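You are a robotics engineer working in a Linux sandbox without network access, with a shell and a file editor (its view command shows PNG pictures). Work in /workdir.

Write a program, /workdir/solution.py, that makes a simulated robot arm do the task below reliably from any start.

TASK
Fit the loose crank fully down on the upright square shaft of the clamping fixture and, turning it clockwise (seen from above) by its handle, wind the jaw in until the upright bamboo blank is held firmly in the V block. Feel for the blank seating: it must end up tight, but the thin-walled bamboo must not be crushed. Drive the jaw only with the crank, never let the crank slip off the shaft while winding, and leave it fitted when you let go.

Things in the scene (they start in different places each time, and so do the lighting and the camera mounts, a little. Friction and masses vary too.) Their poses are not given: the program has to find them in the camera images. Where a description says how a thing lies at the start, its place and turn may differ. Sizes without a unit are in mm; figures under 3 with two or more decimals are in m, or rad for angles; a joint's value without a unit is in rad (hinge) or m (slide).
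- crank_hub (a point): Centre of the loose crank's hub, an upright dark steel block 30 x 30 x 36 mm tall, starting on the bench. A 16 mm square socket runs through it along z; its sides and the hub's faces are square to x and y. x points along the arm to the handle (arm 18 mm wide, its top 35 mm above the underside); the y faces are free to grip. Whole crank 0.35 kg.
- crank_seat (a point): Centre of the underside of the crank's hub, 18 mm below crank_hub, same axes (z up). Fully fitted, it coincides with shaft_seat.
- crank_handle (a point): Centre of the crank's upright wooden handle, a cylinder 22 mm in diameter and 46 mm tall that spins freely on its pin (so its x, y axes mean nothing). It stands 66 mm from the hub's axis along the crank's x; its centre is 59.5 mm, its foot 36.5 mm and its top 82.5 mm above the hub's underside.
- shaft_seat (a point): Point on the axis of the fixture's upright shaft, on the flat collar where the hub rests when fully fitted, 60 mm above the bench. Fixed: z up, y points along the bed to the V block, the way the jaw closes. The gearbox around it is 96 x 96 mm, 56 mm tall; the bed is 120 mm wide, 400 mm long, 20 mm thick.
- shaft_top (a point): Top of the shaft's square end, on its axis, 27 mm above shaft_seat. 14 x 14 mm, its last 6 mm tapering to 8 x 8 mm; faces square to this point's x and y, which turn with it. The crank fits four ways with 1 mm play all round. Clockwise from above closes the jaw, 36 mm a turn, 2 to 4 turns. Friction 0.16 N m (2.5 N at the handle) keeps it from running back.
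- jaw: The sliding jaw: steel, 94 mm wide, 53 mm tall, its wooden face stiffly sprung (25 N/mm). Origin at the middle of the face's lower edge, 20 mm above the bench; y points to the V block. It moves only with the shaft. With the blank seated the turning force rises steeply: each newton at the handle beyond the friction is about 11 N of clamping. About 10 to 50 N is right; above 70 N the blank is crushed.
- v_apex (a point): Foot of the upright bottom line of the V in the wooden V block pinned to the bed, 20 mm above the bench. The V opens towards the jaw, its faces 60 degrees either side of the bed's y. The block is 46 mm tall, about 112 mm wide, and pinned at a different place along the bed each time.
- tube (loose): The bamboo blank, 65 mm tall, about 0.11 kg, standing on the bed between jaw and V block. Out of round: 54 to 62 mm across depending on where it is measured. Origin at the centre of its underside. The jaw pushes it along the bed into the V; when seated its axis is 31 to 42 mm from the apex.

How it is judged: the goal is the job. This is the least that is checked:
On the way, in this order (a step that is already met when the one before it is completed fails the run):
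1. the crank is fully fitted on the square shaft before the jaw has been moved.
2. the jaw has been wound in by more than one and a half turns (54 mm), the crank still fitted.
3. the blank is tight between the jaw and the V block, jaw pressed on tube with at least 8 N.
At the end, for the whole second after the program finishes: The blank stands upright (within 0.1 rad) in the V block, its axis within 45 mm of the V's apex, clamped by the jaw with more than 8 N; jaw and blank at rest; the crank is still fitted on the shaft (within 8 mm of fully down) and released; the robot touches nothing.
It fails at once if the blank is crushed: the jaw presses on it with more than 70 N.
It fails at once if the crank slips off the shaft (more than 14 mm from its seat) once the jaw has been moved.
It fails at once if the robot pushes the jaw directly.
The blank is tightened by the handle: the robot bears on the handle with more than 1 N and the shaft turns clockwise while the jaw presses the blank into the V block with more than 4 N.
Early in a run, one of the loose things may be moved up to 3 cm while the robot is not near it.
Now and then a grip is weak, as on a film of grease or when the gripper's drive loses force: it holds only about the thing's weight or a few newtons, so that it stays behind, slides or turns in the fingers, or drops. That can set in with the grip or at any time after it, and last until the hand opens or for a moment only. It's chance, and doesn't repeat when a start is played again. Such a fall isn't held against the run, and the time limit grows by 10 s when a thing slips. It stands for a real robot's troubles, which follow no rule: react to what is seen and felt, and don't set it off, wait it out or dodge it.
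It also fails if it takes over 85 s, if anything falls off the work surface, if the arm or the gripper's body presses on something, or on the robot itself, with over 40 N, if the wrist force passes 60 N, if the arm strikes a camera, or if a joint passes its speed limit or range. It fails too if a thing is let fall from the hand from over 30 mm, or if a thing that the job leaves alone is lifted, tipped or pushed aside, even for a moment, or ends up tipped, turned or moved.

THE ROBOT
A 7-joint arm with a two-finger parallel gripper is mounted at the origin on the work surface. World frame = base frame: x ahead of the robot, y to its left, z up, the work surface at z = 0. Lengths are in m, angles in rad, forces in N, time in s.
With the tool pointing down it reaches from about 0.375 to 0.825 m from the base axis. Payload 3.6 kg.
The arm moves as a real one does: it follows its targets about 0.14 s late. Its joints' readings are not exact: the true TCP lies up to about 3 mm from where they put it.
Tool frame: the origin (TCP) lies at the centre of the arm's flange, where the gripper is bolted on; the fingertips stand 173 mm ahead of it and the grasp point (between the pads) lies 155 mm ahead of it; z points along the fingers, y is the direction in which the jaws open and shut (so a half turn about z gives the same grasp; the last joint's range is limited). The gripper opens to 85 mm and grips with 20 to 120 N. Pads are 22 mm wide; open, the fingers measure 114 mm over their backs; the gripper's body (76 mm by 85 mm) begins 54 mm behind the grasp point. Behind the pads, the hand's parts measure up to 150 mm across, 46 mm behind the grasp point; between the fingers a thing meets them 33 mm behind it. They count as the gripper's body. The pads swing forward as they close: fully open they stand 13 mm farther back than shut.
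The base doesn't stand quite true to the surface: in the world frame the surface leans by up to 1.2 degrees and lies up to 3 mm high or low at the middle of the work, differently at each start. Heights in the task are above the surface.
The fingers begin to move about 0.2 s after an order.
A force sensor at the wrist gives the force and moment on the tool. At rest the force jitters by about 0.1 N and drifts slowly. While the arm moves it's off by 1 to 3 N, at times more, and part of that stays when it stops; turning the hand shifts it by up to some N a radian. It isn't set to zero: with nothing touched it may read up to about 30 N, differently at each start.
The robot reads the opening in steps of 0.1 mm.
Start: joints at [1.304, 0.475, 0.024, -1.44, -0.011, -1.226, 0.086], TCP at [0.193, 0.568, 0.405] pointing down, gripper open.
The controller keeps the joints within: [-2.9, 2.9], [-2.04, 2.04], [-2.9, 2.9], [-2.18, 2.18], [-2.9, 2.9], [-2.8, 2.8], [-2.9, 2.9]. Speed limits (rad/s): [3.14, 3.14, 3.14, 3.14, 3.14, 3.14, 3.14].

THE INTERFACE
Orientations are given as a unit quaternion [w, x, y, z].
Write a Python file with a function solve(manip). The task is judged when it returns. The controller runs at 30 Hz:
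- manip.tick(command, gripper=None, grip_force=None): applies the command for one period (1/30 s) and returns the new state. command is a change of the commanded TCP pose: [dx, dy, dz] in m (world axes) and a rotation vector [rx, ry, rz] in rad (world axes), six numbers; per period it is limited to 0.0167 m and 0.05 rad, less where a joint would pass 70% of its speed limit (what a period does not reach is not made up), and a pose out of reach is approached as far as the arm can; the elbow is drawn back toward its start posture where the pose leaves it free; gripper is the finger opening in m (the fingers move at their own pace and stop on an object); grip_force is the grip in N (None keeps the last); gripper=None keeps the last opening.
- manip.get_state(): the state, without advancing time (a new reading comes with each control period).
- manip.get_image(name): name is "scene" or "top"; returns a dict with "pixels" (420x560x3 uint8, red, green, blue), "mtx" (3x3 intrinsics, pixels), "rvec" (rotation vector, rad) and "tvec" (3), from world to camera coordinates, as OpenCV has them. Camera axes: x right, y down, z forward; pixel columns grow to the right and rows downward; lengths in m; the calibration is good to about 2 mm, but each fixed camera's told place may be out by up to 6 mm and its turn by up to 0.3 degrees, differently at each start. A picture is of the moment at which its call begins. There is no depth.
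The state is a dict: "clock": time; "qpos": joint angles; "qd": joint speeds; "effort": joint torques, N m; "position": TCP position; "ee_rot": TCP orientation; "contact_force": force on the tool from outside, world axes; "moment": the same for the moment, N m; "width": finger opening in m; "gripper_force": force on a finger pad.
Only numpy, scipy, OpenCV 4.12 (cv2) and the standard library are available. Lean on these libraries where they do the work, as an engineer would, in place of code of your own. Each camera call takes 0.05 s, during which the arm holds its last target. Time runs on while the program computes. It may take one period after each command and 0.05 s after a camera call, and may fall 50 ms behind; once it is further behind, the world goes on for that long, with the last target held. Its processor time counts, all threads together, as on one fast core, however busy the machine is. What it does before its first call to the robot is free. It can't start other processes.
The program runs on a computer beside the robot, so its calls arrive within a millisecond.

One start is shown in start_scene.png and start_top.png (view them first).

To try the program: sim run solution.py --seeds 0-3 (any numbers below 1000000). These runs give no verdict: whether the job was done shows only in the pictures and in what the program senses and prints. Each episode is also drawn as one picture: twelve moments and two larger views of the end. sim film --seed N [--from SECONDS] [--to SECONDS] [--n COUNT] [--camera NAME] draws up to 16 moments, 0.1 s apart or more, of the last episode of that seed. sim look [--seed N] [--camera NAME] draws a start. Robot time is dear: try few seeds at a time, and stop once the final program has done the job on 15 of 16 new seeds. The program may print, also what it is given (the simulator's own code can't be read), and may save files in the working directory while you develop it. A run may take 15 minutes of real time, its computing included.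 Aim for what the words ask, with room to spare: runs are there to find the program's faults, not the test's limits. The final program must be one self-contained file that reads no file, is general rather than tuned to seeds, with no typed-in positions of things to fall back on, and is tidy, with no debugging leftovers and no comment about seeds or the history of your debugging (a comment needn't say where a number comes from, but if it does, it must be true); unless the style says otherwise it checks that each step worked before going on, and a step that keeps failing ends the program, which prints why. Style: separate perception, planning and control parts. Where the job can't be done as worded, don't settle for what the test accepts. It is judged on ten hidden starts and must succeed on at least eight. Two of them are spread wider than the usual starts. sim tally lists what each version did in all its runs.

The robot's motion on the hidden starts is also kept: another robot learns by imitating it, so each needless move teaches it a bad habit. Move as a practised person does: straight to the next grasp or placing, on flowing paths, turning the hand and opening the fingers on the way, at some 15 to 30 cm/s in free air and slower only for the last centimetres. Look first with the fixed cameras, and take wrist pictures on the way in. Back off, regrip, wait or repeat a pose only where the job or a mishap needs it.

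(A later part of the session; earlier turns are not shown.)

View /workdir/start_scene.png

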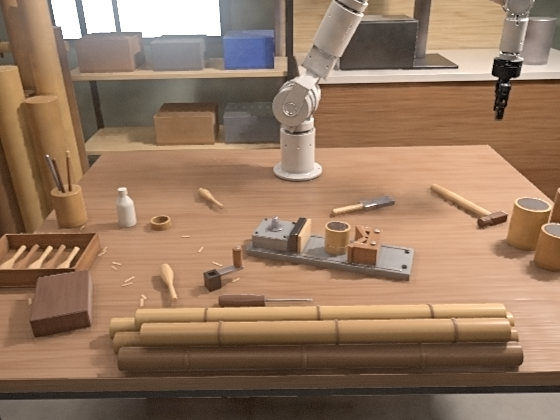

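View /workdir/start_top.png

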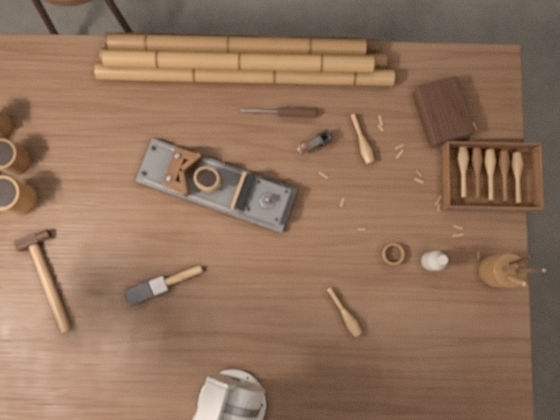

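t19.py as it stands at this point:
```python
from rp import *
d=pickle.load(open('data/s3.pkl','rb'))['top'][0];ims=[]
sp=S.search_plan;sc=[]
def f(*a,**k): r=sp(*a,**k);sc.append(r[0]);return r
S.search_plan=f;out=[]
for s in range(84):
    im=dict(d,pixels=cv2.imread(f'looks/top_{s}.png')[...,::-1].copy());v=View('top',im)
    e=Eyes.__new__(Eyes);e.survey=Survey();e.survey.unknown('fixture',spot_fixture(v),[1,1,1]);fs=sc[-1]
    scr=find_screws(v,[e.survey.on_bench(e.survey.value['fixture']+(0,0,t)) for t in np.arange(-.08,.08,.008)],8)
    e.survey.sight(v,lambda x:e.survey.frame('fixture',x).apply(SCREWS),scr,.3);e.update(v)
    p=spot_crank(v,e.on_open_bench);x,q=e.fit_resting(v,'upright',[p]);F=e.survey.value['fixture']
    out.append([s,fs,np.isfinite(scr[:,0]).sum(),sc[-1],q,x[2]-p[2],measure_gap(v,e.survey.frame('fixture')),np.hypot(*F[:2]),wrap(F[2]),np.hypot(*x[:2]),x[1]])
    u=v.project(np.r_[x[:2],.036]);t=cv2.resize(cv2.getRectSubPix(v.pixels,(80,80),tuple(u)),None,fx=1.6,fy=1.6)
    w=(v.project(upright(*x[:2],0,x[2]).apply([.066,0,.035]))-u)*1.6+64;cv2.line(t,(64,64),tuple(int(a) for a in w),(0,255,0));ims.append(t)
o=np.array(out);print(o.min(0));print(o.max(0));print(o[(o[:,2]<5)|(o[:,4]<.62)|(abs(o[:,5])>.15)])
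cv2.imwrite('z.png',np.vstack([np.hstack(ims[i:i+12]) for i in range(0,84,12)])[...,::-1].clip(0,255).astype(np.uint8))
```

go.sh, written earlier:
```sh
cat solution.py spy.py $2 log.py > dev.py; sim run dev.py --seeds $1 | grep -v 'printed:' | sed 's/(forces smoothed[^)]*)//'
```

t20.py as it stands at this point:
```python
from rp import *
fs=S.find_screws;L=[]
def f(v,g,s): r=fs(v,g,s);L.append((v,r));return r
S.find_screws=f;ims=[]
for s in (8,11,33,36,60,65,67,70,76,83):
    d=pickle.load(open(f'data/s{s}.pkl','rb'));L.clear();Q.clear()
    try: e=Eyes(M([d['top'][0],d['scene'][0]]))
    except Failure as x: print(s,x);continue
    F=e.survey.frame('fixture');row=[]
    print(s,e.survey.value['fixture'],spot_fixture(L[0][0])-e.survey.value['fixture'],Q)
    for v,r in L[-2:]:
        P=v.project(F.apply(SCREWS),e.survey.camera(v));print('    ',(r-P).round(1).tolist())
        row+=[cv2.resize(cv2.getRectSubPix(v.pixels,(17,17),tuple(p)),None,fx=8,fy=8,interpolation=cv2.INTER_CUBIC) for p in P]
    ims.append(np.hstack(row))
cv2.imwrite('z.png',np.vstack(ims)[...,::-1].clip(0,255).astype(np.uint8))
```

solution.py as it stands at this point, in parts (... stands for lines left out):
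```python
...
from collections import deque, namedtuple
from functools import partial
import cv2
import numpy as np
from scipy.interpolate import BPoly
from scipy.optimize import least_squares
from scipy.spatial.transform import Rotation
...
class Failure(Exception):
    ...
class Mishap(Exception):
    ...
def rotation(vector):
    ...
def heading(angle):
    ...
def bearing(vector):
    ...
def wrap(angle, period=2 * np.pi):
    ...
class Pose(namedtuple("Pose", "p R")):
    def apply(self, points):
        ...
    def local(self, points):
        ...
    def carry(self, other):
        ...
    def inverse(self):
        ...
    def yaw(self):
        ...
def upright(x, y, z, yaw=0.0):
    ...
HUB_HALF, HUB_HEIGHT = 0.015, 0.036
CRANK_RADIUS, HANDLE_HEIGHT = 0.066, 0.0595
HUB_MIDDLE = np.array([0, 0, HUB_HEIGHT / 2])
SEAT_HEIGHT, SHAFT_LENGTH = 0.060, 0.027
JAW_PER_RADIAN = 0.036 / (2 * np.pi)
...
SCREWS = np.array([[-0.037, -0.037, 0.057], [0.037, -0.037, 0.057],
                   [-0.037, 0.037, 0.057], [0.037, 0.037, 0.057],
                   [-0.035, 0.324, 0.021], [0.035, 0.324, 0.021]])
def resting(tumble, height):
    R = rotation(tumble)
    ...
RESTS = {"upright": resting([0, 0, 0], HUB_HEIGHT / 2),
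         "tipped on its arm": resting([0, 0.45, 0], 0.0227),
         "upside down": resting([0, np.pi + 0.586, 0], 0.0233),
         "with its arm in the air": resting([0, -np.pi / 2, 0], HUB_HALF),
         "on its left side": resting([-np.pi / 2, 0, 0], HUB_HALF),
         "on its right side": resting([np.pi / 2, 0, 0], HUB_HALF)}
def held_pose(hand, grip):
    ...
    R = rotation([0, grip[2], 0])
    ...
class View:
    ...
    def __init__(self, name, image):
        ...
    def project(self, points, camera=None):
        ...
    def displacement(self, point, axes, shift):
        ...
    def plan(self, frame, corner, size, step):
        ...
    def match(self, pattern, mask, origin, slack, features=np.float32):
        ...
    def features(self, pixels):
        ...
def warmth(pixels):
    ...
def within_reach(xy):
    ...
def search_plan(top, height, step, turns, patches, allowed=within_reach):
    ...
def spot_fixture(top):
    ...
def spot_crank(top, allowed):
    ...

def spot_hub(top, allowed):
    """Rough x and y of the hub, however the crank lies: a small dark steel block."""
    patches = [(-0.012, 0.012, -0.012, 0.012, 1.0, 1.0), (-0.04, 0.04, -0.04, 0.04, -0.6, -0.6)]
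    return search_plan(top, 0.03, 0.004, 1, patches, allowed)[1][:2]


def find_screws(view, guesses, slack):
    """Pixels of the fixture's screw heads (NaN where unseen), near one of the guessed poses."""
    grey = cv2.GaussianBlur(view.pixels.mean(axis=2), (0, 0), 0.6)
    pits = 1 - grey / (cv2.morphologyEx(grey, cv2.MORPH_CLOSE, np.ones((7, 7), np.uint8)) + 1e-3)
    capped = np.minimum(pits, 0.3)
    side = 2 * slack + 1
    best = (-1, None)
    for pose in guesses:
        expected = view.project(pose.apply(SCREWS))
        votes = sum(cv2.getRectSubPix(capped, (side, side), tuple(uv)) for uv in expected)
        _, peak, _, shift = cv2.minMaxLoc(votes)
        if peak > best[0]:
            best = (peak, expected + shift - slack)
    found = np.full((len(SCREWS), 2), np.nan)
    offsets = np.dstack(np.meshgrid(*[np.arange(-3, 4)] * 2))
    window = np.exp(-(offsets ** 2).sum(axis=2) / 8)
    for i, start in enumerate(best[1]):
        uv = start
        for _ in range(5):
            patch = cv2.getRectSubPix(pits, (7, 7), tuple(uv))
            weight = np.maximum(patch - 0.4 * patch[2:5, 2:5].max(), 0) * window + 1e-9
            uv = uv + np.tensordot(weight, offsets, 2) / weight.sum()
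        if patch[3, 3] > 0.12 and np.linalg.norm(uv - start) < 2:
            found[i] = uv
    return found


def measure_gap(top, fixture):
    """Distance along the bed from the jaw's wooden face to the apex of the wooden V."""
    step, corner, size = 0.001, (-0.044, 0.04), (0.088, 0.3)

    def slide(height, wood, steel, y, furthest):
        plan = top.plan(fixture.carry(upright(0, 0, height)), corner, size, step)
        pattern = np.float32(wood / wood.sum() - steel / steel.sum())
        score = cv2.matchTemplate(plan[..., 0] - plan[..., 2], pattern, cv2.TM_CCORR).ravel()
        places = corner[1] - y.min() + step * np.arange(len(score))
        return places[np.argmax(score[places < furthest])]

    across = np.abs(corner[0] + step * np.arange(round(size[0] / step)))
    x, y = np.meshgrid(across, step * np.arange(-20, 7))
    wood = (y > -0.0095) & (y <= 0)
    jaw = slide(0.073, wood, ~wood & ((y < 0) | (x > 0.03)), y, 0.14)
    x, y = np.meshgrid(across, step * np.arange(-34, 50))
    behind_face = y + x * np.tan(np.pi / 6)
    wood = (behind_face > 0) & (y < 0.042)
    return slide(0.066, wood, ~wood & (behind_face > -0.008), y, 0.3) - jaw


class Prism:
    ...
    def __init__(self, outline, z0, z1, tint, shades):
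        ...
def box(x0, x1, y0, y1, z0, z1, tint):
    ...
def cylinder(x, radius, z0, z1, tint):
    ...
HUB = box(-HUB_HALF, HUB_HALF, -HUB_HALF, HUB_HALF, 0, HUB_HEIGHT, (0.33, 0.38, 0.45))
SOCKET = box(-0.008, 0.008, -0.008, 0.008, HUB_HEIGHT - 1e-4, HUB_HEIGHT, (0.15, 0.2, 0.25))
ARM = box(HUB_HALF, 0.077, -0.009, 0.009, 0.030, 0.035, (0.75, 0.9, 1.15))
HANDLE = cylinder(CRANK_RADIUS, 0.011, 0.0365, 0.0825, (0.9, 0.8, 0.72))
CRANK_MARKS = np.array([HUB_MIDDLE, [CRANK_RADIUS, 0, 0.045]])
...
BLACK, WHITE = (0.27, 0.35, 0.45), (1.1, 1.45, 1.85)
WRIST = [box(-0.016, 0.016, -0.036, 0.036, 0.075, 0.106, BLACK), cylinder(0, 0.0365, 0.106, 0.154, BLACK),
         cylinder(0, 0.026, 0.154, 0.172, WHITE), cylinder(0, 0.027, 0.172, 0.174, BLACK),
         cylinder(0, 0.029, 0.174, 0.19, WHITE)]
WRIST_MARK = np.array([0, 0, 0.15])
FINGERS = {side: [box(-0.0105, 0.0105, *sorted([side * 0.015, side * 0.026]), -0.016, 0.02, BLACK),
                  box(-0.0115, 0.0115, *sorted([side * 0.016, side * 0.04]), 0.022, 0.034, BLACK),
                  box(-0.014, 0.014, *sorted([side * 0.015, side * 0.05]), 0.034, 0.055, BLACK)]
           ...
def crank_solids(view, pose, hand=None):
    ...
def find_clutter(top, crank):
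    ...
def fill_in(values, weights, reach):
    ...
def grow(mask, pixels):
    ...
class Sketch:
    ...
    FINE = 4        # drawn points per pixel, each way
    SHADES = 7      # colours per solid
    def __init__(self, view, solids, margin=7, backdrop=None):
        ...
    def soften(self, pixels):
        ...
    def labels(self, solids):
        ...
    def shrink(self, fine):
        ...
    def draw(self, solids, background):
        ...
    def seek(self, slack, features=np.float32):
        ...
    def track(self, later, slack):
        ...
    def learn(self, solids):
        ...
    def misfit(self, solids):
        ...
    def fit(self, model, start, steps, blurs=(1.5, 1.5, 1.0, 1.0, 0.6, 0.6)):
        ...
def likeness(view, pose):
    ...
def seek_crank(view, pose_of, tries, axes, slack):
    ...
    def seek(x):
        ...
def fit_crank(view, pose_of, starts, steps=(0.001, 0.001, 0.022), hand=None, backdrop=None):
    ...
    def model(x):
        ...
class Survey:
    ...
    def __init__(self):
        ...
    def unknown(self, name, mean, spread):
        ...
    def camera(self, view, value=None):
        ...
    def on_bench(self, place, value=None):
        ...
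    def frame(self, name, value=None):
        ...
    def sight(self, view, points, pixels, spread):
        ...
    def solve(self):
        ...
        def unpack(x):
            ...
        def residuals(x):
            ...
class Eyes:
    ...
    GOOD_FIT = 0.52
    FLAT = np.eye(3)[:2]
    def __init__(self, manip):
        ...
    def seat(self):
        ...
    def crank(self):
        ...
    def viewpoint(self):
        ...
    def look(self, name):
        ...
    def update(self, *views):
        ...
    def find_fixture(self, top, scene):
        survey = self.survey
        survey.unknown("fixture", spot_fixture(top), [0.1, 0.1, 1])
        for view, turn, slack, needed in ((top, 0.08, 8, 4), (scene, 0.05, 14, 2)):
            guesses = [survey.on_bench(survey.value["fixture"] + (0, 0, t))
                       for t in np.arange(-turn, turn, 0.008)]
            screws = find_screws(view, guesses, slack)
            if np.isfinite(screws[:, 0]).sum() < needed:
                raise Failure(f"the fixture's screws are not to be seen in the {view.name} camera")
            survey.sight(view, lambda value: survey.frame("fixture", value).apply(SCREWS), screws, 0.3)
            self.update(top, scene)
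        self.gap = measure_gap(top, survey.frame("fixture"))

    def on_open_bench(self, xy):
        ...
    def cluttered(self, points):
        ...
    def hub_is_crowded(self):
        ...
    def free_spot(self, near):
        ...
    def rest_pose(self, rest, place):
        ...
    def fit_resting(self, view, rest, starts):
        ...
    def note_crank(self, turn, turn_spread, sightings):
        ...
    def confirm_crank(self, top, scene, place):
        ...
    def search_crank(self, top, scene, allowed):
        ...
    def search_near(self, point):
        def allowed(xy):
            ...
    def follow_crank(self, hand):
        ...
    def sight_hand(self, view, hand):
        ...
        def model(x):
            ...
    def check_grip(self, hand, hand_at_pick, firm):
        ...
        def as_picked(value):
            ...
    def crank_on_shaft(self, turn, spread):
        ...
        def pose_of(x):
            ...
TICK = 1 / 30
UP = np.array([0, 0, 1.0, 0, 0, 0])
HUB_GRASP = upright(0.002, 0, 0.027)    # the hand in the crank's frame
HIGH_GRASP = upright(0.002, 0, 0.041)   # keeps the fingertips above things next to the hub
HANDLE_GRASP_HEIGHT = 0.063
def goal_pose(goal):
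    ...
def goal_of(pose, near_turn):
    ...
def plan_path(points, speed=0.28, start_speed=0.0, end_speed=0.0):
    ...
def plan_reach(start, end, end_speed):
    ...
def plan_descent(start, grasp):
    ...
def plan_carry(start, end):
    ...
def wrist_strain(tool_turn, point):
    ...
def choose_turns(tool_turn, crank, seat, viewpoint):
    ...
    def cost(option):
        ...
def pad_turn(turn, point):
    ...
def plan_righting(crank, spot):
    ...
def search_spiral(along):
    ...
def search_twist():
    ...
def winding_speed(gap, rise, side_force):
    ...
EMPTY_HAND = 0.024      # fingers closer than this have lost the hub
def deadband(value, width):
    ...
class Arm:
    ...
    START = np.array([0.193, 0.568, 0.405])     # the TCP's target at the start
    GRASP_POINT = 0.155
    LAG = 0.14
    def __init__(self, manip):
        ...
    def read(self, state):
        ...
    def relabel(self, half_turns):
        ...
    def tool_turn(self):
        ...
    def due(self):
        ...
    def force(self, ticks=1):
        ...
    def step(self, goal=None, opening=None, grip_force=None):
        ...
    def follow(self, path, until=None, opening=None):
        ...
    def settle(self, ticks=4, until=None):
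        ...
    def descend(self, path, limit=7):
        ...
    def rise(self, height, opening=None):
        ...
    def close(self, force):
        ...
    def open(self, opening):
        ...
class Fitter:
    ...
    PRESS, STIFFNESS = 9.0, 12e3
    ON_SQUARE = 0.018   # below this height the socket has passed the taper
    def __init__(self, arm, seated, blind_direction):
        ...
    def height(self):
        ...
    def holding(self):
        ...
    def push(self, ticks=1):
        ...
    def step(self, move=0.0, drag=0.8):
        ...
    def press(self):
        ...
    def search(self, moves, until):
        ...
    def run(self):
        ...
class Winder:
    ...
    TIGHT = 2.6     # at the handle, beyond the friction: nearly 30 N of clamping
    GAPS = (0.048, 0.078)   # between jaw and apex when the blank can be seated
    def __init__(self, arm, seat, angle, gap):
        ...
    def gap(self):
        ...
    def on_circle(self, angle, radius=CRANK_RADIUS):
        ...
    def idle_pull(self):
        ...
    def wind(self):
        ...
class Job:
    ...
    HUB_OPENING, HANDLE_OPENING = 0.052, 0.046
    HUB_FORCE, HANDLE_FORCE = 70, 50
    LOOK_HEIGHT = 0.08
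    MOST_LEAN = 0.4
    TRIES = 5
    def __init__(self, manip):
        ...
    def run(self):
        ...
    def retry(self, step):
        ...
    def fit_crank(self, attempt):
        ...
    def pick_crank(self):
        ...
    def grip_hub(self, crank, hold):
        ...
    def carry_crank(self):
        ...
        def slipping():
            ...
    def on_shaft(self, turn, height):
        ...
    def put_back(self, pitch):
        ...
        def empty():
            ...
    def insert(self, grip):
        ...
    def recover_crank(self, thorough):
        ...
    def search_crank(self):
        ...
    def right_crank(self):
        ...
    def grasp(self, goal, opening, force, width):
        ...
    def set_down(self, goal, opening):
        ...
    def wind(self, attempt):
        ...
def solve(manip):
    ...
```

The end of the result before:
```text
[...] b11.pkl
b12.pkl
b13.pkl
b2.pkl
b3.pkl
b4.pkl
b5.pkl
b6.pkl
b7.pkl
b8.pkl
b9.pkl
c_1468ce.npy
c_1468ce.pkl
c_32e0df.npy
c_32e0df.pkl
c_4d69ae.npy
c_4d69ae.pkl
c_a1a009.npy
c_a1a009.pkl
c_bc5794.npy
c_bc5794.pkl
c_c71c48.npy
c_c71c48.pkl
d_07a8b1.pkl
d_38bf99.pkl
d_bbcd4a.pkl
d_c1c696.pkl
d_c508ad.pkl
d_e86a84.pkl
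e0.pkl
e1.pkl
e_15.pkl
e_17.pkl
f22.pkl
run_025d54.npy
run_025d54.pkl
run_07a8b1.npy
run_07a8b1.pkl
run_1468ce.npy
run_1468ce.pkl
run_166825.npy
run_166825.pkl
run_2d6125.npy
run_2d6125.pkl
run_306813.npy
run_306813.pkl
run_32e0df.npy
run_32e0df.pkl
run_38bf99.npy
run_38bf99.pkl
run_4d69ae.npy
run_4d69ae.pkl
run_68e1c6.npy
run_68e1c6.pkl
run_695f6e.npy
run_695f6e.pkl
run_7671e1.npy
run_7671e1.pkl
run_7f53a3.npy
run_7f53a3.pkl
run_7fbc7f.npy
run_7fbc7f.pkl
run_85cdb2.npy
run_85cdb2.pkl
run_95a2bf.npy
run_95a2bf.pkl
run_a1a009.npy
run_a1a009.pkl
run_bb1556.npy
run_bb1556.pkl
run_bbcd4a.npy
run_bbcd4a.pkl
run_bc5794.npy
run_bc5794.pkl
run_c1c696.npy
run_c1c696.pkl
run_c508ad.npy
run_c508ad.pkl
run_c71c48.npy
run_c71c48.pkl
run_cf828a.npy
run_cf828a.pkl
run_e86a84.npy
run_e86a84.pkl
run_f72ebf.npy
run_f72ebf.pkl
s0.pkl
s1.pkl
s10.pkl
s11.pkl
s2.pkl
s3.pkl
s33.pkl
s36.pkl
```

```bash
cd /workdir; cat rp.py cap.py; cat > t21.py <<'E'
from rp import *
def blob(v,s):
    g=np.log(v.pixels.mean(axis=2)+8);g=cv2.GaussianBlur(g,(0,0),s)
    xx=cv2.Sobel(g,-1,2,0,ksize=1);yy=cv2.Sobel(g,-1,0,2,ksize=1);xy=cv2.Sobel(g,-1,1,1,ksize=3)/4
    return ((xx+yy)/2-np.hypot((xx-yy)/2,xy))*s*s
rows=[]
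for s in (8,33,60,70,76,83):
    d=pickle.load(open(f'data/s{s}.pkl','rb'));top=View('top',d['top'][0]);sc=View('scene',d['scene'][0]);sv=Survey()
    F=sv.on_bench(spot_fixture(top));row=[]
    for v in (top,sc):
        c=v.project(F.apply([0,0,.057]));n=56 if v is top else 90
        a=cv2.resize(cv2.getRectSubPix(v.pixels,(n,n),tuple(c)),(260,260),interpolation=cv2.INTER_CUBIC)
        b=cv2.resize(cv2.getRectSubPix(blob(v,1.2),(n,n),tuple(c)),(260,260),interpolation=cv2.INTER_NEAREST)
        for p in v.project(F.apply(SCREWS[:4])): cv2.circle(a,tuple(int(x) for x in (p-c)*260/n+130),2,(255,0,0),-1)
        row+=[a,np.dstack([b*3000]*3)]
    rows.append(np.hstack(row))
cv2.imwrite('z.png',np.vstack(rows)[...,::-1].clip(0,255).astype(np.uint8))
E
export OMP_NUM_THREADS=1 OPENBLAS_NUM_THREADS=1; python3 t21.py
```

View /workdir/z.png

```text
import time,pickle,sys,solution as S
from solution import *
from pl import load
np.set_printoptions(precision=4,suppress=True,linewidth=200)
class M:
    def __init__(s,ims): s.q=list(ims)
    def get_image(s,n): return s.q.pop(0)
def hand(st,yaw):
    R=Rotation.from_quat(st['ee_rot'],scalar_first=True).as_matrix()@np.diag([1,-1,-1]);h=Pose(st['position']-.155*R[:,2],R)
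    return h if abs(wrap(h.yaw-yaw))<1.57 else Pose(h.p,R@rotation([0,0,np.pi]))
T=[];Q=[];of=Sketch.fit
def fit(s,model,*a):
    x,q=of(s,model,*a);s.soften(.1);s.learn(model(x));syn=s.draw(model(x),s.background)[0]
    t=np.zeros((2,70,70,3))
    for k,im in enumerate((s.picture,syn)): im=im[:70,:70];t[k,:im.shape[0],:im.shape[1]]=im
    T.append(cv2.resize((np.hstack(t).clip(0,255)/255)**.7*255,None,fx=3,fy=3,interpolation=cv2.INTER_CUBIC));Q.append(int(100*q));return x,q
Sketch.fit=fit
def replay(f):
    D,I=load(f);e=Eyes(M([i[2] for i in I]));ok=e.follow_crank(hand(I[2][1],0))
    if D['gripper_force'].max()<50 or not ok: return e,None,None,ok
    st=lambda k:{'position':D['position'][k],'ee_rot':D['ee_rot'][k]}
    k=np.argmax(D['gripper_force']>30)+3;j=np.searchsorted(D['t'],I[3][1]['clock'])
    h0=hand(st(k),e.crank.yaw);flip=abs(wrap(h0.yaw-np.arctan2(D['R'][k,1,0],D['R'][k,0,0])))>1
    hk=lambda s,j:hand(s,np.arctan2(D['R'][j,1,0],D['R'][j,0,0])+np.pi*flip)
    s0=e.seat.p;g=e.check_grip(hk(I[3][1],j),h0,D['gripper_force'][k:j].min()>49)
    end=j+np.argmax(D['gripper_force'][j:]<10)-8 if (D['gripper_force'][j:]<10).any() else len(D['t'])-1
    return e,g,held_pose(hk(st(end),end),g).p if g is not None else None,s0
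if __name__=='__main__':
    for s in range(14):
        Q.clear();e,g,p,s0=replay(f'data/b{s}.pkl')
        print(s,Q,g,None if p is None else ((p-e.seat.p)*1e3).round(1),None if p is None else ((e.seat.p-s0)*1e3).round(1))
import numpy as np, pickle, glob
def solve(manip):
    d={'state':manip.get_state()}
    for c in ('top','scene'):
        d[c]=[manip.get_image(c) for _ in range(2)]
    import hashlib
    n=hashlib.md5(d['top'][0]['tvec'].tobytes() if hasattr(d['top'][0]['tvec'],'tobytes') else str(d['top'][0]['tvec']).encode()).hexdigest()[:6]
    pickle.dump(d,open(f'/workdir/data/cap_{n}.pkl','wb'))
    print(n,d['state'])
```

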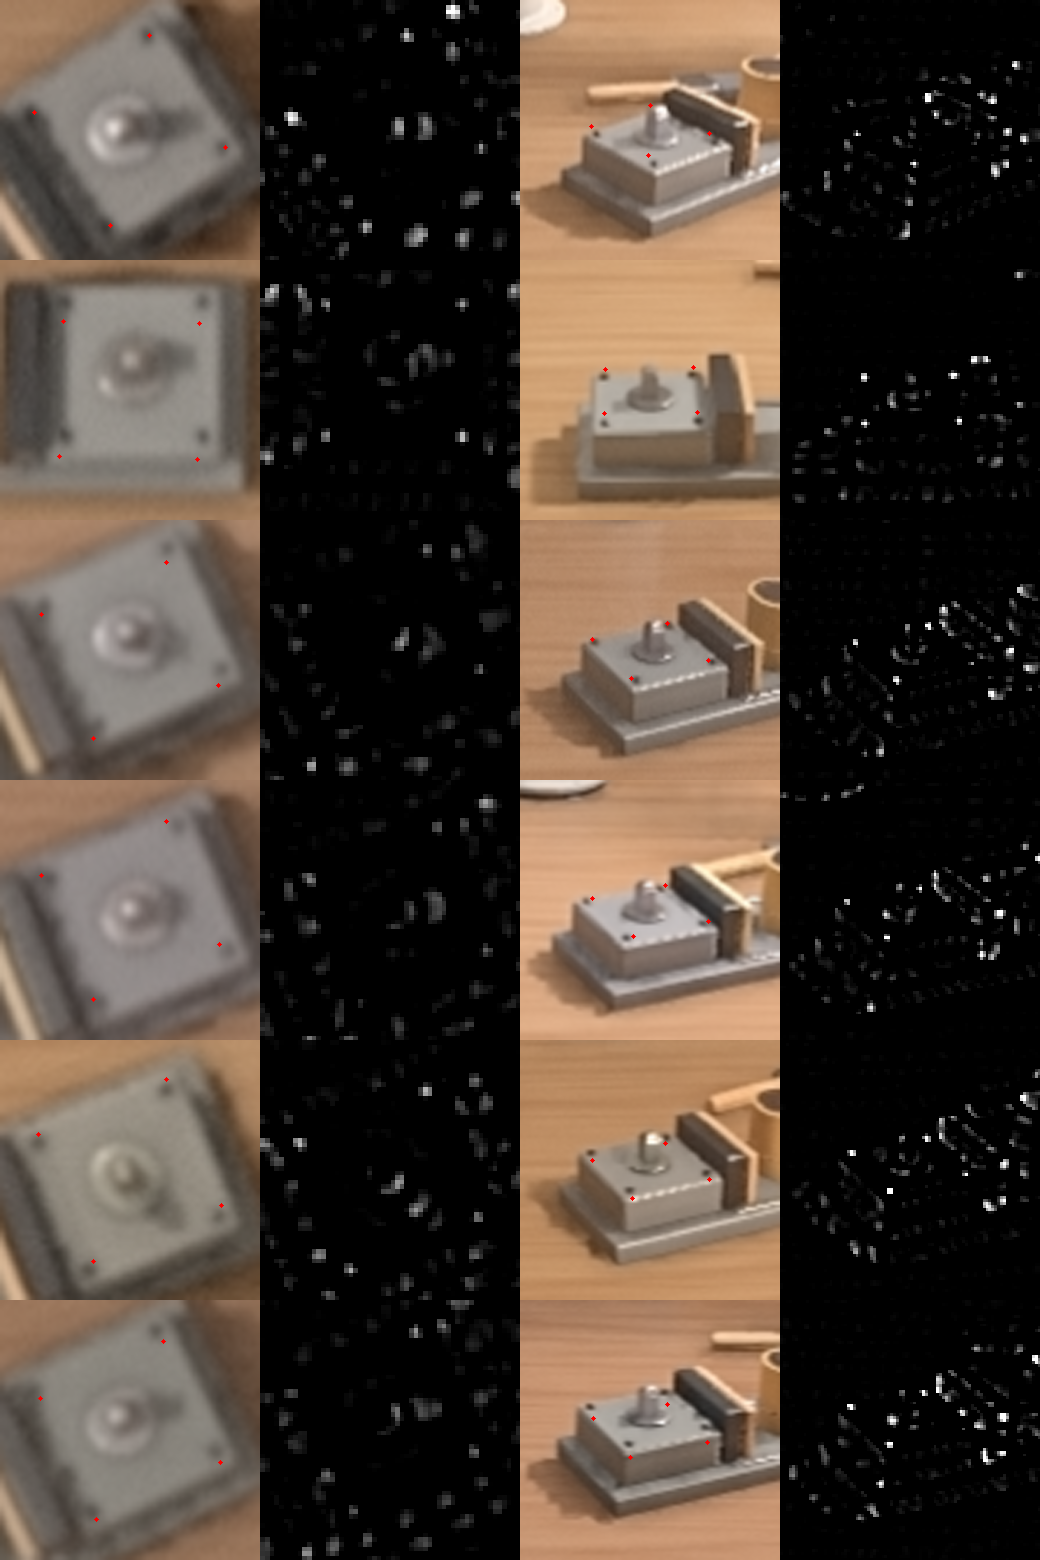

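```bash
cd /workdir; cp solution.py sol_v1.py; python3 - <<'E'
s=open('solution.py').read()
a=s.index('def find_screws');b=s.index('def measure_gap')
s=s[:a]+'''def find_screws(view, guesses, slack):
    """Pixels of the fixture's screw heads (NaN where unseen), near one of the guessed poses."""
    grey = cv2.GaussianBlur(np.log(view.pixels.mean(axis=2) + 8), (0, 0), 1.1)
    xx, yy, xy = (cv2.Sobel(grey, -1, *order, ksize=1) for order in ((2, 0), (0, 2), (1, 1)))
    pits = np.maximum((xx + yy) / 2 - np.hypot((xx - yy) / 2, xy / 4), 0)   # dark dots, but no dark lines
    capped = cv2.GaussianBlur(np.minimum(pits, 0.025), (0, 0), 0.7)
    side = 2 * slack + 1
    best = (-1, None)
    for pose in guesses:
        expected = view.project(pose.apply(SCREWS))
        votes = sum(np.sqrt(cv2.getRectSubPix(capped, (side, side), tuple(uv))) for uv in expected)
        _, peak, _, shift = cv2.minMaxLoc(votes)
        if peak > best[0]:
            best = (peak, expected + shift - slack)
    found = np.full((len(SCREWS), 2), np.nan)
    offsets = np.dstack(np.meshgrid(*[np.arange(-2, 3)] * 2))
    window = np.exp(-(offsets ** 2).sum(axis=2) / 5)
    for i, start in enumerate(best[1]):
        uv = start
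        for _ in range(6):
            patch = cv2.getRectSubPix(pits, (5, 5), tuple(uv))
            weight = patch * window + 1e-9
            uv = uv + np.tensordot(weight, offsets, 2) / weight.sum()
        if patch[2, 2] > 0.006 and np.linalg.norm(uv - start) < 2:
            found[i] = uv
    return found


'''+s[b:]
open('solution.py','w').write(s)
E
export OMP_NUM_THREADS=1 OPENBLAS_NUM_THREADS=1; sed -i 's/for s in (8,11,33/for s in (0,1,2,3,4,5,6,7,8,9,10,11,33/' t20.py; python3 t20.py; python3 t19.py; python3 rp.py
```

```text
0 [ 0.4851 -0.0527  5.9347] [ 0.0036 -0.0004  0.0343] [64, 81, 81]
     [[-0.1, 0.0], [-0.0, 0.1], [0.2, -0.5], [-0.2, 0.1], [0.2, 0.1], [-0.2, -0.1]]
     [[-0.2, -0.2], [0.1, -0.2], [-0.1, 0.2], [0.0, -0.2], [0.1, 0.1], [0.0, -0.1]]
1 [0.5791 0.0079 0.0393] [-0.0071 -0.0039 -0.0393] [68, 72, 72]
     [[-0.5, -0.1], [-0.0, 0.3], [0.1, -0.6], [0.5, 0.1], [-0.1, 0.2], [-0.0, 0.0]]
     [[0.2, 0.0], [-0.2, -0.1], [-0.2, -0.0], [-0.1, 0.3], [0.2, -0.1], [-0.0, -0.0]]
2 [ 0.6287 -0.0881  0.0709] [-0.0021 -0.0031  0.0338] [65, 76, 76]
     [[-0.1, -0.1], [0.0, 0.1], [-0.0, 0.0], [-0.2, -0.1], [0.0, 0.1], [-0.0, -0.1]]
     [[-0.1, -0.2], [-0.1, 0.0], [0.0, 0.2], [-0.0, -0.1], [-0.0, -0.1], [-0.1, 0.0]]
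3 [ 0.5581 -0.1467  0.1666] [0.003  0.0018 0.0429] [73, 80, 80]
     [[0.0, -0.1], [-0.0, 0.1], [-0.1, 0.1], [0.1, -0.2], [-0.1, 0.2], [0.0, -0.1]]
     [[-0.0, 0.1], [-0.1, -0.3], [0.3, 0.4], [-0.1, -0.0], [0.0, 0.1], [-0.1, -0.1]]
4 [ 0.5534 -0.123   6.1098] [-0.0105  0.002  -0.0361] [71, 74, 74]
     [[-0.1, 0.0], [0.0, 0.1], [0.2, -0.1], [-0.4, -0.1], [-0.0, 0.0], [0.4, 0.0]]
     [[-0.2, -0.2], [-0.0, -0.2], [-0.2, 0.2], [0.3, -0.1], [0.1, -0.0], [0.0, 0.0]]
5 [ 0.473   0.0184 -0.022 ] [0.003  0.0016 0.022 ] [74, 67, 67]
     [[-0.1, -0.1], [0.0, 0.0], [-0.1, -0.2], [0.2, 0.2], [-0.1, -0.1], [0.2, 0.2]]
     [[-0.0, -0.2], [0.0, -0.0], [0.2, 0.2], [-0.1, 0.0], [0.1, 0.0], [-0.1, -0.2]]
6 [ 0.5236 -0.1149  0.1638] [-0.0025  0.002   0.0456] [77, 80, 80]
     [[-0.0, -0.0], [-0.1, 0.1], [0.1, -0.4], [0.2, -0.0], [-0.0, 0.1], [-0.2, 0.1]]
     [[-0.2, -0.0], [0.2, -0.2], [0.2, -0.2], [-0.2, 0.1], [-0.0, -0.0], [0.1, 0.1]]
7 [ 0.5628 -0.0872  5.8049] [ 0.0002 -0.0007  0.0594] [73, 78, 78]
     [[0.1, -0.0], [-0.1, 0.2], [0.6, -0.2], [-0.3, 0.2], [0.1, -0.1], [-0.2, -0.1]]
     [[-0.2, 0.0], [0.0, -0.3], [0.3, 0.3], [-0.1, 0.0], [0.0, -0.2], [-0.0, 0.1]]
8 [0.4615 0.1224 0.6252] [0.0008 0.0043 0.0031] [68, 80, 80]
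     [[-0.2, -0.2], [0.1, -0.1], [-0.2, 0.1], [0.1, 0.9], [0.1, 0.2], [0.0, -0.3]]
     [[0.0, 0.2], [-0.2, 0.2], [nan, nan], [0.0, -0.3], [-1.1, -0.1], [0.8, 0.0]]
9 [ 0.4341 -0.1376  6.2021] [-0.0047 -0.0017 -0.0237] [78, 82, 82]
     [[-0.1, -0.0], [0.1, 0.1], [0.1, -0.1], [-0.2, 0.0], [0.0, 0.0], [0.2, -0.1]]
     [[0.1, -0.0], [-0.1, -0.1], [0.1, -0.0], [0.1, 0.1], [-0.2, -0.1], [-0.0, 0.0]]
10 [ 0.5798 -0.0423  0.1637] [-0.0026  0.0014  0.0458] [71, 75, 75]
     [[0.2, -0.0], [0.0, 0.1], [-0.2, -0.1], [0.2, -0.0], [0.0, 0.2], [0.0, -0.2]]
     [[0.1, -0.3], [0.1, 0.2], [0.3, 0.1], [-0.1, -0.0], [-0.1, -0.1], [-0.0, 0.1]]
11 [0.5238 0.0369 0.1059] [-0.0012 -0.0002 -0.0012] [71, 76, 76]
     [[-0.3, -0.1], [-0.1, -0.1], [-0.5, -0.5], [-0.1, 0.6], [0.4, 0.2], [0.2, -0.0]]
     [[-0.2, -0.1], [-0.2, -0.1], [0.1, -0.0], [-0.2, 0.0], [nan, nan], [0.3, 0.1]]
33 [ 0.598  -0.0452  0.016 ] [-0.01    0.0012 -0.016 ] [76, 82, 82]
     [[0.1, -0.1], [-0.1, 0.1], [0.1, -0.3], [-0.2, 0.2], [-0.0, 0.0], [0.1, 0.0]]
     [[0.0, -0.1], [0.0, 0.1], [-0.0, -0.3], [-0.0, -0.1], [0.1, -0.0], [-0.1, 0.2]]
36 [ 0.4152 -0.1207  5.8193] [0.0039 0.0008 0.045 ] [67, 74, 74]
     [[-0.0, -0.0], [0.2, -0.1], [0.2, -0.2], [-0.2, 0.2], [-0.2, 0.0], [0.3, 0.0]]
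     [[-0.2, -0.4], [0.1, -0.2], [0.5, 0.5], [0.1, 0.2], [0.1, -0.1], [-0.1, -0.0]]
60 [0.5056 0.0095 0.4507] [-0.0047 -0.0014 -0.0319] [74, 81, 81]
     [[-0.4, -0.2], [0.0, -0.1], [nan, nan], [0.1, 0.6], [0.1, -0.0], [0.0, -0.1]]
     [[0.2, -0.2], [0.1, -0.2], [-0.1, 0.1], [-0.2, 0.2], [-0.9, -0.4], [0.4, 0.2]]
65 [0.4741 0.0343 6.152 ] [-0.0047 -0.0056  0.0264] [68, 69, 70]
     [[-0.1, 0.0], [0.1, -0.1], [0.3, -0.1], [0.3, 0.1], [-0.1, -0.1], [-0.1, 0.1]]
     [[-0.1, -0.2], [0.0, -0.2], [0.1, 0.1], [0.2, -0.1], [-0.3, -0.0], [0.1, 0.2]]
67 [0.6383 0.021  0.1245] [-0.0037 -0.0002 -0.0197] [62, 72, 72]
     [[0.0, -0.2], [-0.0, 0.3], [0.6, -0.4], [0.1, 0.2], [-0.2, 0.1], [-0.3, -0.1]]
     [[-0.1, 0.2], [0.3, -0.2], [0.1, 0.3], [-0.4, -0.1], [0.1, 0.1], [-0.1, -0.1]]
70 [0.4772 0.0775 0.4076] [-0.0003  0.0026  0.0113] [68, 80, 80]
     [[-0.2, 0.1], [0.1, 0.1], [-0.2, -0.1], [-0.3, -0.0], [0.5, 0.1], [0.1, -0.2]]
     [[-0.1, -0.4], [-0.1, -0.1], [0.2, 0.1], [-0.1, 0.2], [-1.5, -1.2], [0.4, 0.2]]
76 [0.499  0.0226 0.3958] [0.002  0.0015 0.0231] [74, 71, 70]
     [[-0.2, -0.1], [-0.1, 0.0], [-0.1, -0.1], [0.1, -0.0], [0.1, 0.2], [0.1, 0.0]]
     [[-0.1, -0.1], [-0.1, -0.3], [0.2, 0.3], [-0.4, 0.1], [0.8, -0.3], [0.0, 0.2]]
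83 [ 0.5104 -0.0001  0.4426] [-0.0014  0.0002 -0.0237] [77, 80, 80]
     [[-0.4, 0.1], [-0.2, -0.1], [-0.1, -0.2], [-0.6, 0.1], [0.8, 0.4], [0.3, -0.4]]
     [[0.0, -0.1], [-0.2, -0.2], [-0.1, 0.1], [-0.6, -0.1], [1.2, -0.4], [0.1, 0.2]]
[ 0.      1.4239  4.      1.3099  0.5948 -0.209   0.132   0.41   -0.5471  0.4376 -0.4533]
[83.      1.6698  6.      2.1655  0.7978  0.1632  0.176   0.6442  0.6546  0.6926 -0.0657]
[[21.      1.5383  4.      1.8257  0.774   0.0192  0.176   0.436   0.05    0.531  -0.2618]
 [33.      1.5758  4.      1.9667  0.7749 -0.0649  0.149   0.6035  0.0221  0.6214 -0.2803]
 [42.      1.6012  5.      1.6568  0.7171  0.1632  0.174   0.5413  0.1106  0.6619 -0.3651]
 [43.      1.5598  6.      2.1237  0.7877 -0.1757  0.142   0.4568 -0.1835  0.5816 -0.3659]
 [48.      1.6501  6.      1.9289  0.5948 -0.0341  0.168   0.488  -0.0309  0.6823 -0.2867]
 [50.      1.5494  4.      1.9443  0.6656  0.0477  0.161   0.5125  0.5806  0.5741 -0.4355]
 [53.      1.5549  5.      1.897   0.6443 -0.1813  0.16    0.4933  0.4424  0.4812 -0.2174]
 [54.      1.5238  6.      1.3099  0.6595 -0.209   0.15    0.5561  0.1796  0.6095 -0.4331]
 [59.      1.4239  4.      2.0428  0.6013 -0.0272  0.143   0.5011 -0.3593  0.5022 -0.3556]
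 [61.      1.5794  6.      1.9056  0.784  -0.1744  0.174   0.5008  0.1836  0.6663 -0.3566]
 [63.      1.4749  4.      1.6103  0.7432  0.0202  0.142   0.5516 -0.0649  0.4414 -0.2269]
 [65.      1.5447  4.      2.0129  0.689  -0.013   0.158   0.4656 -0.131   0.5054 -0.2534]
 [67.      1.5606  4.      1.8561  0.6194 -0.1336  0.15    0.6128  0.1412  0.6438 -0.3973]
 [69.      1.5654  6.      1.8063  0.6279  0.1592  0.165   0.5671 -0.0983  0.6207 -0.2869]
 [72.      1.4963  6.      1.5833  0.7668 -0.1551  0.145   0.4969 -0.5217  0.6282 -0.2748]
 [76.      1.5507  4.      1.9606  0.7531 -0.0897  0.148   0.4895  0.416   0.6047 -0.4315]]
0 [64, 81, 81, 68, 81, 73, 65, 65] [-0.0042 -0.0123  0.0968] [-1.1  0.6  0. ] [-1.7 -1.2 -1.2]
1 [68, 72, 72, 82, 73, 80, 63, 63] [-0.0072 -0.0088 -0.0347] [0.3 2.1 1.5] [ 0.2 -1.2 -2. ]
2 [65, 75, 75, 61, 75, 71, 74, 74] [-0.0068 -0.0104  0.0341] [-1.3  0.5 -0.9] [-1.7 -0.7 -2.3]
3 [73, 80, 80, 63, 78, 69, 72, 72] [ 0.0015 -0.0082 -0.0489] [-1.4  1.7 21.2] [-1.8 -0.7 -0.6]
4 [71, 74, 74, 66, 76, 69, 69, 69] [-0.0033 -0.0086  0.0256] [0.2 0.3 0. ] [ 0.5 -0.6 -0.5]
5 [74, 68, 67, 72, 67] None None None
6 [77, 80, 80, 77, 80, 79, 73, 73] [ 0.0032 -0.0109  0.0251] [ 4.4  1.4 26.7] [-3.2 -1.  -2.2]
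7 [73, 78, 78, 72, 78, 69, 68, 68] [ 0.0005 -0.0086  0.0467] [0.9 0.6 1.4] [-1.1 -1.6 -1.2]
8 [68, 81, 80, 65, 80, 65, 65, 56] [ 0.0005 -0.0081 -0.2471] [-2.2  1.6  7.1] [-2.1 -0.4  0.6]
9 [78, 82, 82, 68, 75, 65, 72, 72] [ 0.0022 -0.0096  0.0194] [ 2.9 -1.9 25.3] [-1.2  0.  -1.5]
10 [71, 76, 76, 72, 71, 76, 78, 78] [-0.0081 -0.0109  0.0222] [ 4.7  0.  25.4] [-2.1 -1.  -2.1]
11 [70, 76, 76, 73, 73, 74, 71, 71] [-0.0035 -0.0047  0.0677] [-0.6 -1.2  2.3] [4.1 0.1 0.8]
12 [71, 79, 79, 71, 78, 76, 67, 67] [-0.0051 -0.0083  0.0231] [ 0.8  0.6 -0.1] [-1.6 -0.4 -0.3]
13 [74, 75, 75, 71, 78, 67, 72, 72] [-0.0016 -0.0118  0.0461] [-3.7  0.4 -1.8] [0.8 0.3 0.1]
```

```bash
cd /workdir; python3 - <<'E'
s=open('solution.py').read()
def R(a,b):
    global s
    assert s.count(a)==1,a
    s=s.replace(a,b)
R('''        if patch[2, 2] > 0.006 and np.linalg.norm(uv - start) < 2:
''','''        on_steel = warmth(cv2.getRectSubPix(view.pixels, (5, 5), tuple(uv))).mean() < 0.6 * warmth(view.bench)
        if on_steel and patch[2, 2] > 0.006 and np.linalg.norm(uv - start) < 2:
''')
R("(top, 0.08, 8, 4)","(top, 0.1, 8, 3)")
open('solution.py','w').write(s)
E
export OMP_NUM_THREADS=1 OPENBLAS_NUM_THREADS=1; python3 t20.py | grep -B2 nan; python3 rp.py; sed -n '/    def close(self/,/    def press(self/p' solution.py
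```

```text
2 [ 0.6287 -0.0881  0.0708] [-0.002  -0.0031  0.0339] [65, 75, 75]
     [[-0.1, -0.1], [0.0, 0.1], [-0.0, 0.0], [-0.2, -0.1], [0.0, 0.1], [-0.0, -0.1]]
     [[-0.1, -0.2], [-0.0, 0.1], [nan, nan], [-0.0, -0.1], [-0.0, -0.1], [-0.0, 0.1]]
3 [ 0.5582 -0.1467  0.1664] [0.0029 0.0018 0.043 ] [74, 80, 80]
     [[0.0, -0.1], [-0.0, 0.1], [-0.1, 0.1], [0.1, -0.2], [-0.1, 0.2], [0.0, -0.1]]
     [[0.0, 0.1], [-0.0, -0.2], [nan, nan], [-0.0, -0.0], [0.0, 0.2], [-0.0, -0.1]]
4 [ 0.5529 -0.1232  6.1092] [-0.01    0.0022 -0.0354] [71, 74, 74]
     [[-0.1, -0.0], [0.0, 0.1], [0.2, -0.1], [-0.4, -0.2], [-0.0, 0.0], [0.4, 0.1]]
     [[nan, nan], [-0.1, -0.2], [nan, nan], [0.2, -0.1], [0.0, -0.0], [0.0, 0.0]]
--
6 [ 0.5234 -0.115   0.1642] [-0.0023  0.002   0.0453] [77, 80, 80]
     [[-0.0, 0.0], [-0.1, 0.1], [0.1, -0.4], [0.3, -0.0], [-0.0, 0.1], [-0.2, 0.1]]
     [[nan, nan], [0.1, -0.3], [nan, nan], [-0.2, 0.1], [-0.0, -0.1], [0.1, 0.2]]
--
8 [0.4624 0.1215 0.6227] [-0.0002 -0.0028  0.0056] [68, 80, 80]
     [[-0.3, -0.3], [0.0, -0.1], [-0.3, 0.0], [0.0, 0.9], [0.1, 0.2], [0.1, -0.2]]
     [[-0.0, 0.2], [-0.3, 0.2], [nan, nan], [-0.1, -0.3], [nan, nan], [0.3, -0.0]]
9 [ 0.4344 -0.1376  6.2025] [-0.005  -0.0017 -0.0241] [78, 82, 82]
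     [[-0.1, -0.0], [0.1, 0.1], [0.1, -0.1], [-0.3, 0.0], [0.0, 0.0], [0.2, -0.1]]
     [[nan, nan], [0.0, -0.1], [nan, nan], [0.2, 0.1], [-0.2, -0.1], [0.0, 0.0]]
10 [ 0.5798 -0.0424  0.1636] [-0.0092 -0.0008 -0.0589] [71, 75, 75]
     [[0.2, -0.0], [-0.0, 0.1], [-0.2, -0.1], [0.2, -0.0], [0.0, 0.2], [0.0, -0.2]]
     [[0.1, -0.2], [0.1, 0.2], [nan, nan], [-0.0, -0.0], [-0.1, -0.1], [-0.0, 0.1]]
11 [0.5239 0.0369 0.1061] [-0.0012 -0.0002 -0.0013] [70, 76, 76]
     [[-0.3, -0.1], [-0.1, -0.1], [-0.5, -0.5], [-0.1, 0.6], [0.4, 0.2], [0.2, -0.0]]
     [[-0.2, -0.1], [-0.1, -0.1], [nan, nan], [-0.2, 0.0], [nan, nan], [0.3, 0.1]]
33 [ 0.598  -0.0453  0.0162] [-0.01    0.0013 -0.0162] [76, 81, 81]
     [[0.1, -0.1], [-0.1, 0.1], [0.1, -0.3], [-0.2, 0.2], [-0.1, -0.0], [0.1, 0.0]]
     [[0.0, -0.2], [0.0, 0.1], [nan, nan], [-0.0, -0.1], [0.1, -0.1], [-0.1, 0.2]]
--
     [[-0.2, -0.4], [0.1, -0.2], [0.5, 0.5], [0.1, 0.2], [0.1, -0.1], [-0.1, -0.0]]
60 [0.5065 0.0089 0.4493] [-0.0056 -0.0008 -0.0304] [74, 80, 81]
     [[-0.4, -0.2], [-0.0, -0.1], [nan, nan], [0.1, 0.6], [0.1, 0.0], [0.0, -0.1]]
     [[0.2, -0.2], [0.1, -0.2], [-0.2, 0.1], [-0.3, 0.2], [nan, nan], [0.1, -0.0]]
--
70 [0.4782 0.0768 0.4062] [-0.0013  0.0033  0.0127] [68, 81, 80]
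     [[-0.2, 0.0], [0.1, 0.1], [-0.2, -0.2], [-0.3, -0.0], [0.5, 0.1], [0.1, -0.1]]
     [[-0.1, -0.4], [-0.1, -0.1], [0.1, -0.0], [-0.1, 0.2], [nan, nan], [0.1, -0.1]]
76 [0.498  0.0229 0.3969] [0.0029 0.0012 0.022 ] [74, 71, 71]
     [[-0.2, -0.1], [-0.1, 0.1], [-0.1, -0.2], [0.2, -0.0], [0.1, 0.2], [0.1, 0.0]]
     [[nan, nan], [-0.2, -0.3], [0.2, 0.2], [-0.4, 0.1], [nan, nan], [0.3, -0.0]]
83 [0.5098 0.0003 0.4442] [-0.0008 -0.0002 -0.0253] [78, 81, 81]
     [[-0.3, 0.1], [-0.1, -0.1], [-0.1, -0.2], [-0.6, 0.1], [0.6, 0.3], [0.2, -0.4]]
     [[0.1, -0.2], [-0.2, -0.1], [-0.0, -0.0], [-0.5, -0.0], [nan, nan], [0.4, -0.0]]
0 [64, 81, 81, 68, 81, 73, 65, 65] [-0.0042 -0.0123  0.0971] [-1.1  0.6  0. ] [-1.7 -1.2 -1.2]
1 [68, 72, 72, 82, 72, 80, 63, 63] [-0.0072 -0.0088 -0.0348] [0.3 2.1 1.5] [ 0.3 -1.2 -2. ]
2 [66, 75, 75, 61, 75, 71, 74, 74] [-0.0068 -0.0104  0.0339] [-1.1  0.5 -0.9] [-1.9 -0.7 -2.4]
3 [73, 80, 80, 63, 78, 69, 72, 72] [ 0.0015 -0.0083 -0.0497] [-1.2  1.8 21.1] [-2.  -0.7 -0.8]
4 [71, 74, 74, 66, 76, 69, 69, 69] [-0.0032 -0.0084  0.0309] [ 0.1 -0.   0.3] [ 1.1 -0.8 -0.1]
5 [74, 68, 68, 72, 67] None None None
6 [77, 80, 80, 77, 80, 79, 74, 73] [ 0.0031 -0.0109  0.0243] [ 4.3  1.4 26.9] [-2.8 -1.  -2.1]
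7 [73, 78, 78, 72, 78, 69, 68, 68] [ 0.0005 -0.0087  0.0456] [0.9 0.6 1.3] [-1.1 -1.6 -1.2]
8 [68, 81, 80, 65, 80, 66, 66, 56] [ 0.0001 -0.0079 -0.27  ] [-2.9  1.9  7. ] [-2.  -0.3  0.6]
9 [78, 82, 82, 68, 75, 65, 72, 72] [ 0.0022 -0.0096  0.0199] [ 2.7 -1.8 25.3] [-1.1  0.  -1.5]
10 [71, 76, 75, 72, 71, 76, 78, 78] [-0.0081 -0.0109  0.022 ] [ 4.6  0.2 25.3] [-2.1 -1.  -2.1]
11 [71, 76, 76, 73, 73, 74, 71, 71] [-0.0035 -0.0046  0.0683] [-0.6 -1.1  2.3] [4.1 0.1 0.8]
12 [70, 79, 79, 71, 78, 76, 67, 67] [-0.0051 -0.0083  0.0221] [ 0.8  0.5 -0.2] [-1.6 -0.4 -0.3]
13 [74, 75, 75, 71, 78, 67, 72, 72] [-0.0015 -0.0114  0.0492] [-3.1  0.3 -1.1] [ 0.8  0.3 -0. ]
    def close(self, force):
        """Closes the fingers, giving way to the thing between them; returns its width.

        The force sensor is zeroed just before they touch."""
        widths, free = [self.width], []
        self.step(opening=0.0, grip_force=force)
        while len(widths) < 40 and not (widths[-1] < widths[0] - 0.002 and widths[-3:][0] - widths[-1] < 2e-4):
            if self.width > widths[0] - 0.014:
                free.append(self.force())
                self.zero = np.median(free[-4:], axis=0)
            give = np.clip(2e-5 * deadband(self.force() - self.zero, 2), -4e-4, 4e-4)
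            self.step(self.goal + np.r_[give, 0, 0, 0])
            widths.append(self.width)
        self.grip_force, self.weak_ticks = force, 0
        return self.width

    def open(self, opening):
        """Lets go, and returns as soon as the pads are clear."""
        self.grip_force = 0
        clear = min(max(self.width, 0.022) + 0.004, opening - 0.002)
        for _ in range(25):
            self.step(opening=opening)
            if self.width > clear:
                break


class Fitter:
    """Lowers the held crank on to the shaft by feel."""

    PRESS, STIFFNESS = 9.0, 12e3
    ON_SQUARE = 0.018   # below this height the socket has passed the taper

    def __init__(self, arm, seated, blind_direction):
        self.arm, self.seat_height, self.blind_direction = arm, seated[2], blind_direction
        self.zero = arm.zero
        above = seated + SHAFT_LENGTH * UP
        if arm.goal[2] > above[2] + 0.002:
            arm.follow(plan_path([arm.goal, above + 0.007 * UP, above + 0.003 * UP], 0.08, 0, 0.02))
            self.zero = np.median(arm.forces, axis=0)

    @property
    def height(self):
        return self.arm.hand.p[2] - self.seat_height

    @property
    def holding(self):
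        return self.arm.width > EMPTY_HAND

    def push(self, ticks=1):
        return self.arm.force(ticks) - self.zero

    def step(self, move=0.0, drag=0.8):
        """One tick downwards, with limited force, giving way to sideways forces above the drag."""
        arm, push = self.arm, self.push()
        speed = np.interp(arm.goal[2] - self.seat_height, [0.002, 0.007, 0.015, 0.019], [0.012, 0.05, 0.05, 0.018])
        goal = arm.goal + move
        goal[:2] += np.clip(1e-3 * deadband(push[:2], drag), -0.015, 0.015) * TICK
        goal[2] -= speed * TICK
        if push[2] > 2.5:
            goal[2] = max(goal[2], arm.due[2] + (push[2] - self.PRESS) / self.STIFFNESS)
        arm.step(goal)

    def press(self):
```

```bash
cd /workdir; python3 - <<'E'
s=open('solution.py').read()
def R(a,b):
    global s
    assert s.count(a)==1,a
    s=s.replace(a,b)
R('''warmth(cv2.getRectSubPix(view.pixels, (5, 5), tuple(uv))).mean() < 0.6 * warmth(view.bench)''','''warmth(cv2.getRectSubPix(view.pixels, (3, 3), tuple(uv))).mean() < 0.8 * warmth(view.bench)''')
open('solution.py','w').write(s)
E
export OMP_NUM_THREADS=1 OPENBLAS_NUM_THREADS=1; python3 t20.py | grep -B2 nan; bash go.sh 60,36,83
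```

```text
2 [ 0.6287 -0.0881  0.0708] [-0.002  -0.0031  0.0339] [65, 75, 75]
     [[-0.1, -0.1], [0.0, 0.1], [-0.0, 0.0], [-0.2, -0.1], [0.0, 0.1], [-0.0, -0.1]]
     [[-0.1, -0.2], [-0.0, 0.1], [nan, nan], [-0.0, -0.1], [-0.0, -0.1], [-0.0, 0.1]]
3 [ 0.5582 -0.1467  0.1664] [0.0029 0.0018 0.043 ] [74, 80, 80]
     [[0.0, -0.1], [-0.0, 0.1], [-0.1, 0.1], [0.1, -0.2], [-0.1, 0.2], [0.0, -0.1]]
     [[0.0, 0.1], [-0.0, -0.2], [nan, nan], [-0.0, -0.0], [0.0, 0.2], [-0.0, -0.1]]
4 [ 0.5532 -0.123   6.1093] [-0.0103  0.002  -0.0356] [71, 74, 74]
     [[-0.1, 0.0], [0.0, 0.1], [0.2, -0.1], [-0.4, -0.2], [-0.0, 0.0], [0.4, 0.0]]
     [[-0.3, -0.1], [-0.0, -0.1], [nan, nan], [0.2, -0.0], [0.1, 0.0], [0.0, -0.0]]
--
6 [ 0.5238 -0.1149  0.1641] [-0.0027  0.002   0.0453] [77, 80, 80]
     [[-0.0, 0.0], [-0.1, 0.1], [0.1, -0.4], [0.2, -0.0], [-0.0, 0.1], [-0.2, 0.1]]
     [[-0.2, -0.1], [0.2, -0.2], [nan, nan], [-0.1, 0.1], [-0.0, -0.1], [0.1, 0.1]]
--
8 [0.4624 0.1215 0.6227] [-0.0002 -0.0028  0.0056] [68, 80, 80]
     [[-0.3, -0.3], [0.0, -0.1], [-0.3, 0.0], [0.0, 0.9], [0.1, 0.2], [0.1, -0.2]]
     [[-0.0, 0.2], [-0.3, 0.2], [nan, nan], [-0.1, -0.3], [nan, nan], [0.3, -0.0]]
9 [ 0.4342 -0.1376  6.2023] [-0.0048 -0.0017 -0.0238] [78, 82, 82]
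     [[-0.1, -0.0], [0.1, 0.1], [0.1, -0.1], [-0.3, 0.0], [0.0, 0.0], [0.2, -0.1]]
     [[0.1, -0.0], [-0.0, -0.1], [nan, nan], [0.1, 0.1], [-0.2, -0.1], [0.0, 0.0]]
--
11 [0.5239 0.0369 0.106 ] [-0.0012 -0.0002 -0.0012] [71, 76, 76]
     [[-0.3, -0.1], [-0.1, -0.1], [-0.5, -0.5], [-0.1, 0.6], [0.4, 0.2], [0.2, -0.0]]
     [[-0.2, -0.1], [-0.2, -0.1], [0.1, -0.0], [-0.2, 0.0], [nan, nan], [0.3, 0.1]]
--
     [[-0.2, -0.4], [0.1, -0.2], [0.5, 0.5], [0.1, 0.2], [0.1, -0.1], [-0.1, -0.0]]
60 [0.5065 0.0089 0.4493] [-0.0056 -0.0008 -0.0304] [74, 80, 81]
     [[-0.4, -0.2], [-0.0, -0.1], [nan, nan], [0.1, 0.6], [0.1, 0.0], [0.0, -0.1]]
     [[0.2, -0.2], [0.1, -0.2], [-0.2, 0.1], [-0.3, 0.2], [nan, nan], [0.1, -0.0]]
--
70 [0.4782 0.0768 0.4062] [-0.0013  0.0033  0.0127] [68, 81, 80]
     [[-0.2, 0.0], [0.1, 0.1], [-0.2, -0.2], [-0.3, -0.0], [0.5, 0.1], [0.1, -0.1]]
     [[-0.1, -0.4], [-0.1, -0.1], [0.1, -0.0], [-0.1, 0.2], [nan, nan], [0.1, -0.1]]
76 [0.4984 0.0229 0.397 ] [0.0025 0.0012 0.0219] [74, 70, 71]
     [[-0.1, -0.1], [-0.1, 0.1], [-0.1, -0.2], [0.2, -0.0], [0.1, 0.2], [0.1, 0.0]]
     [[-0.1, -0.1], [-0.1, -0.2], [0.3, 0.2], [-0.4, 0.1], [nan, nan], [0.3, -0.0]]
seed 60: ran (24.37 s, 0.53 s of it while the program computed)
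  peaks : {'wrist_N': 22.98, 'joint_speed': 0.27}
       close 5.5 0.0289
       check_grip [ 0.005  -0.011   0.0245] True
       run True 1.9 s, off [-0.1  0.6 -0.4]
       close 11.3 0.0208
       wind 22.0 gap 0.0565 of 0.1550 friction 3.01 median 3.10 final 5.74 peak 5.75
       crank_on_shaft [ -0.0004 -18.1541] -18.315474451783803
    The blank is clamped and the crank is left fitted.
    log 522bb9
seed 36: ran (24.42 s, 0.51 s of it while the program computed)
  peaks : {'wrist_N': 16.82, 'joint_speed': 0.4}
       close 5.4 0.0292
       check_grip [-0.0038 -0.0071  0.0213] True
       search 11.4 0.0001
       run True 3.5 s, off [-0.9 -2.5  0.1]
       close 13.0 0.0208
       wind 22.1 gap 0.0598 of 0.1520 friction 2.78 median 2.86 final 5.59 peak 5.65
       crank_on_shaft [ -0.0015 -14.9285] -14.981330355278516
    The blank is clamped and the crank is left fitted.
    log 0705cb
seed 83: ran (25.97 s, 0.55 s of it while the program computed)
  peaks : {'wrist_N': 22.29, 'joint_speed': 0.29}
       close 5.6 0.029
       check_grip [ 0.005  -0.012   0.0505] True
       search 13.9 -0.0008
       run True 6.0 s, off [-4.1  1.3 -0.8]
       close 15.6 0.0208
       wind 23.6 gap 0.0613 of 0.1420 friction 2.61 median 2.82 final 5.51 peak 5.51
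       crank_on_shaft [-0.0003 -8.6736] -8.804305218201423
    The blank is clamped and the crank is left fitted.
    log ff7065
seed 36 drawn, picture: /workdir/pics/film_64_36.png
seed 60 drawn, picture: /workdir/pics/film_64_60.png
seed 83 drawn, picture: /workdir/pics/film_64_83.png
3 run
```

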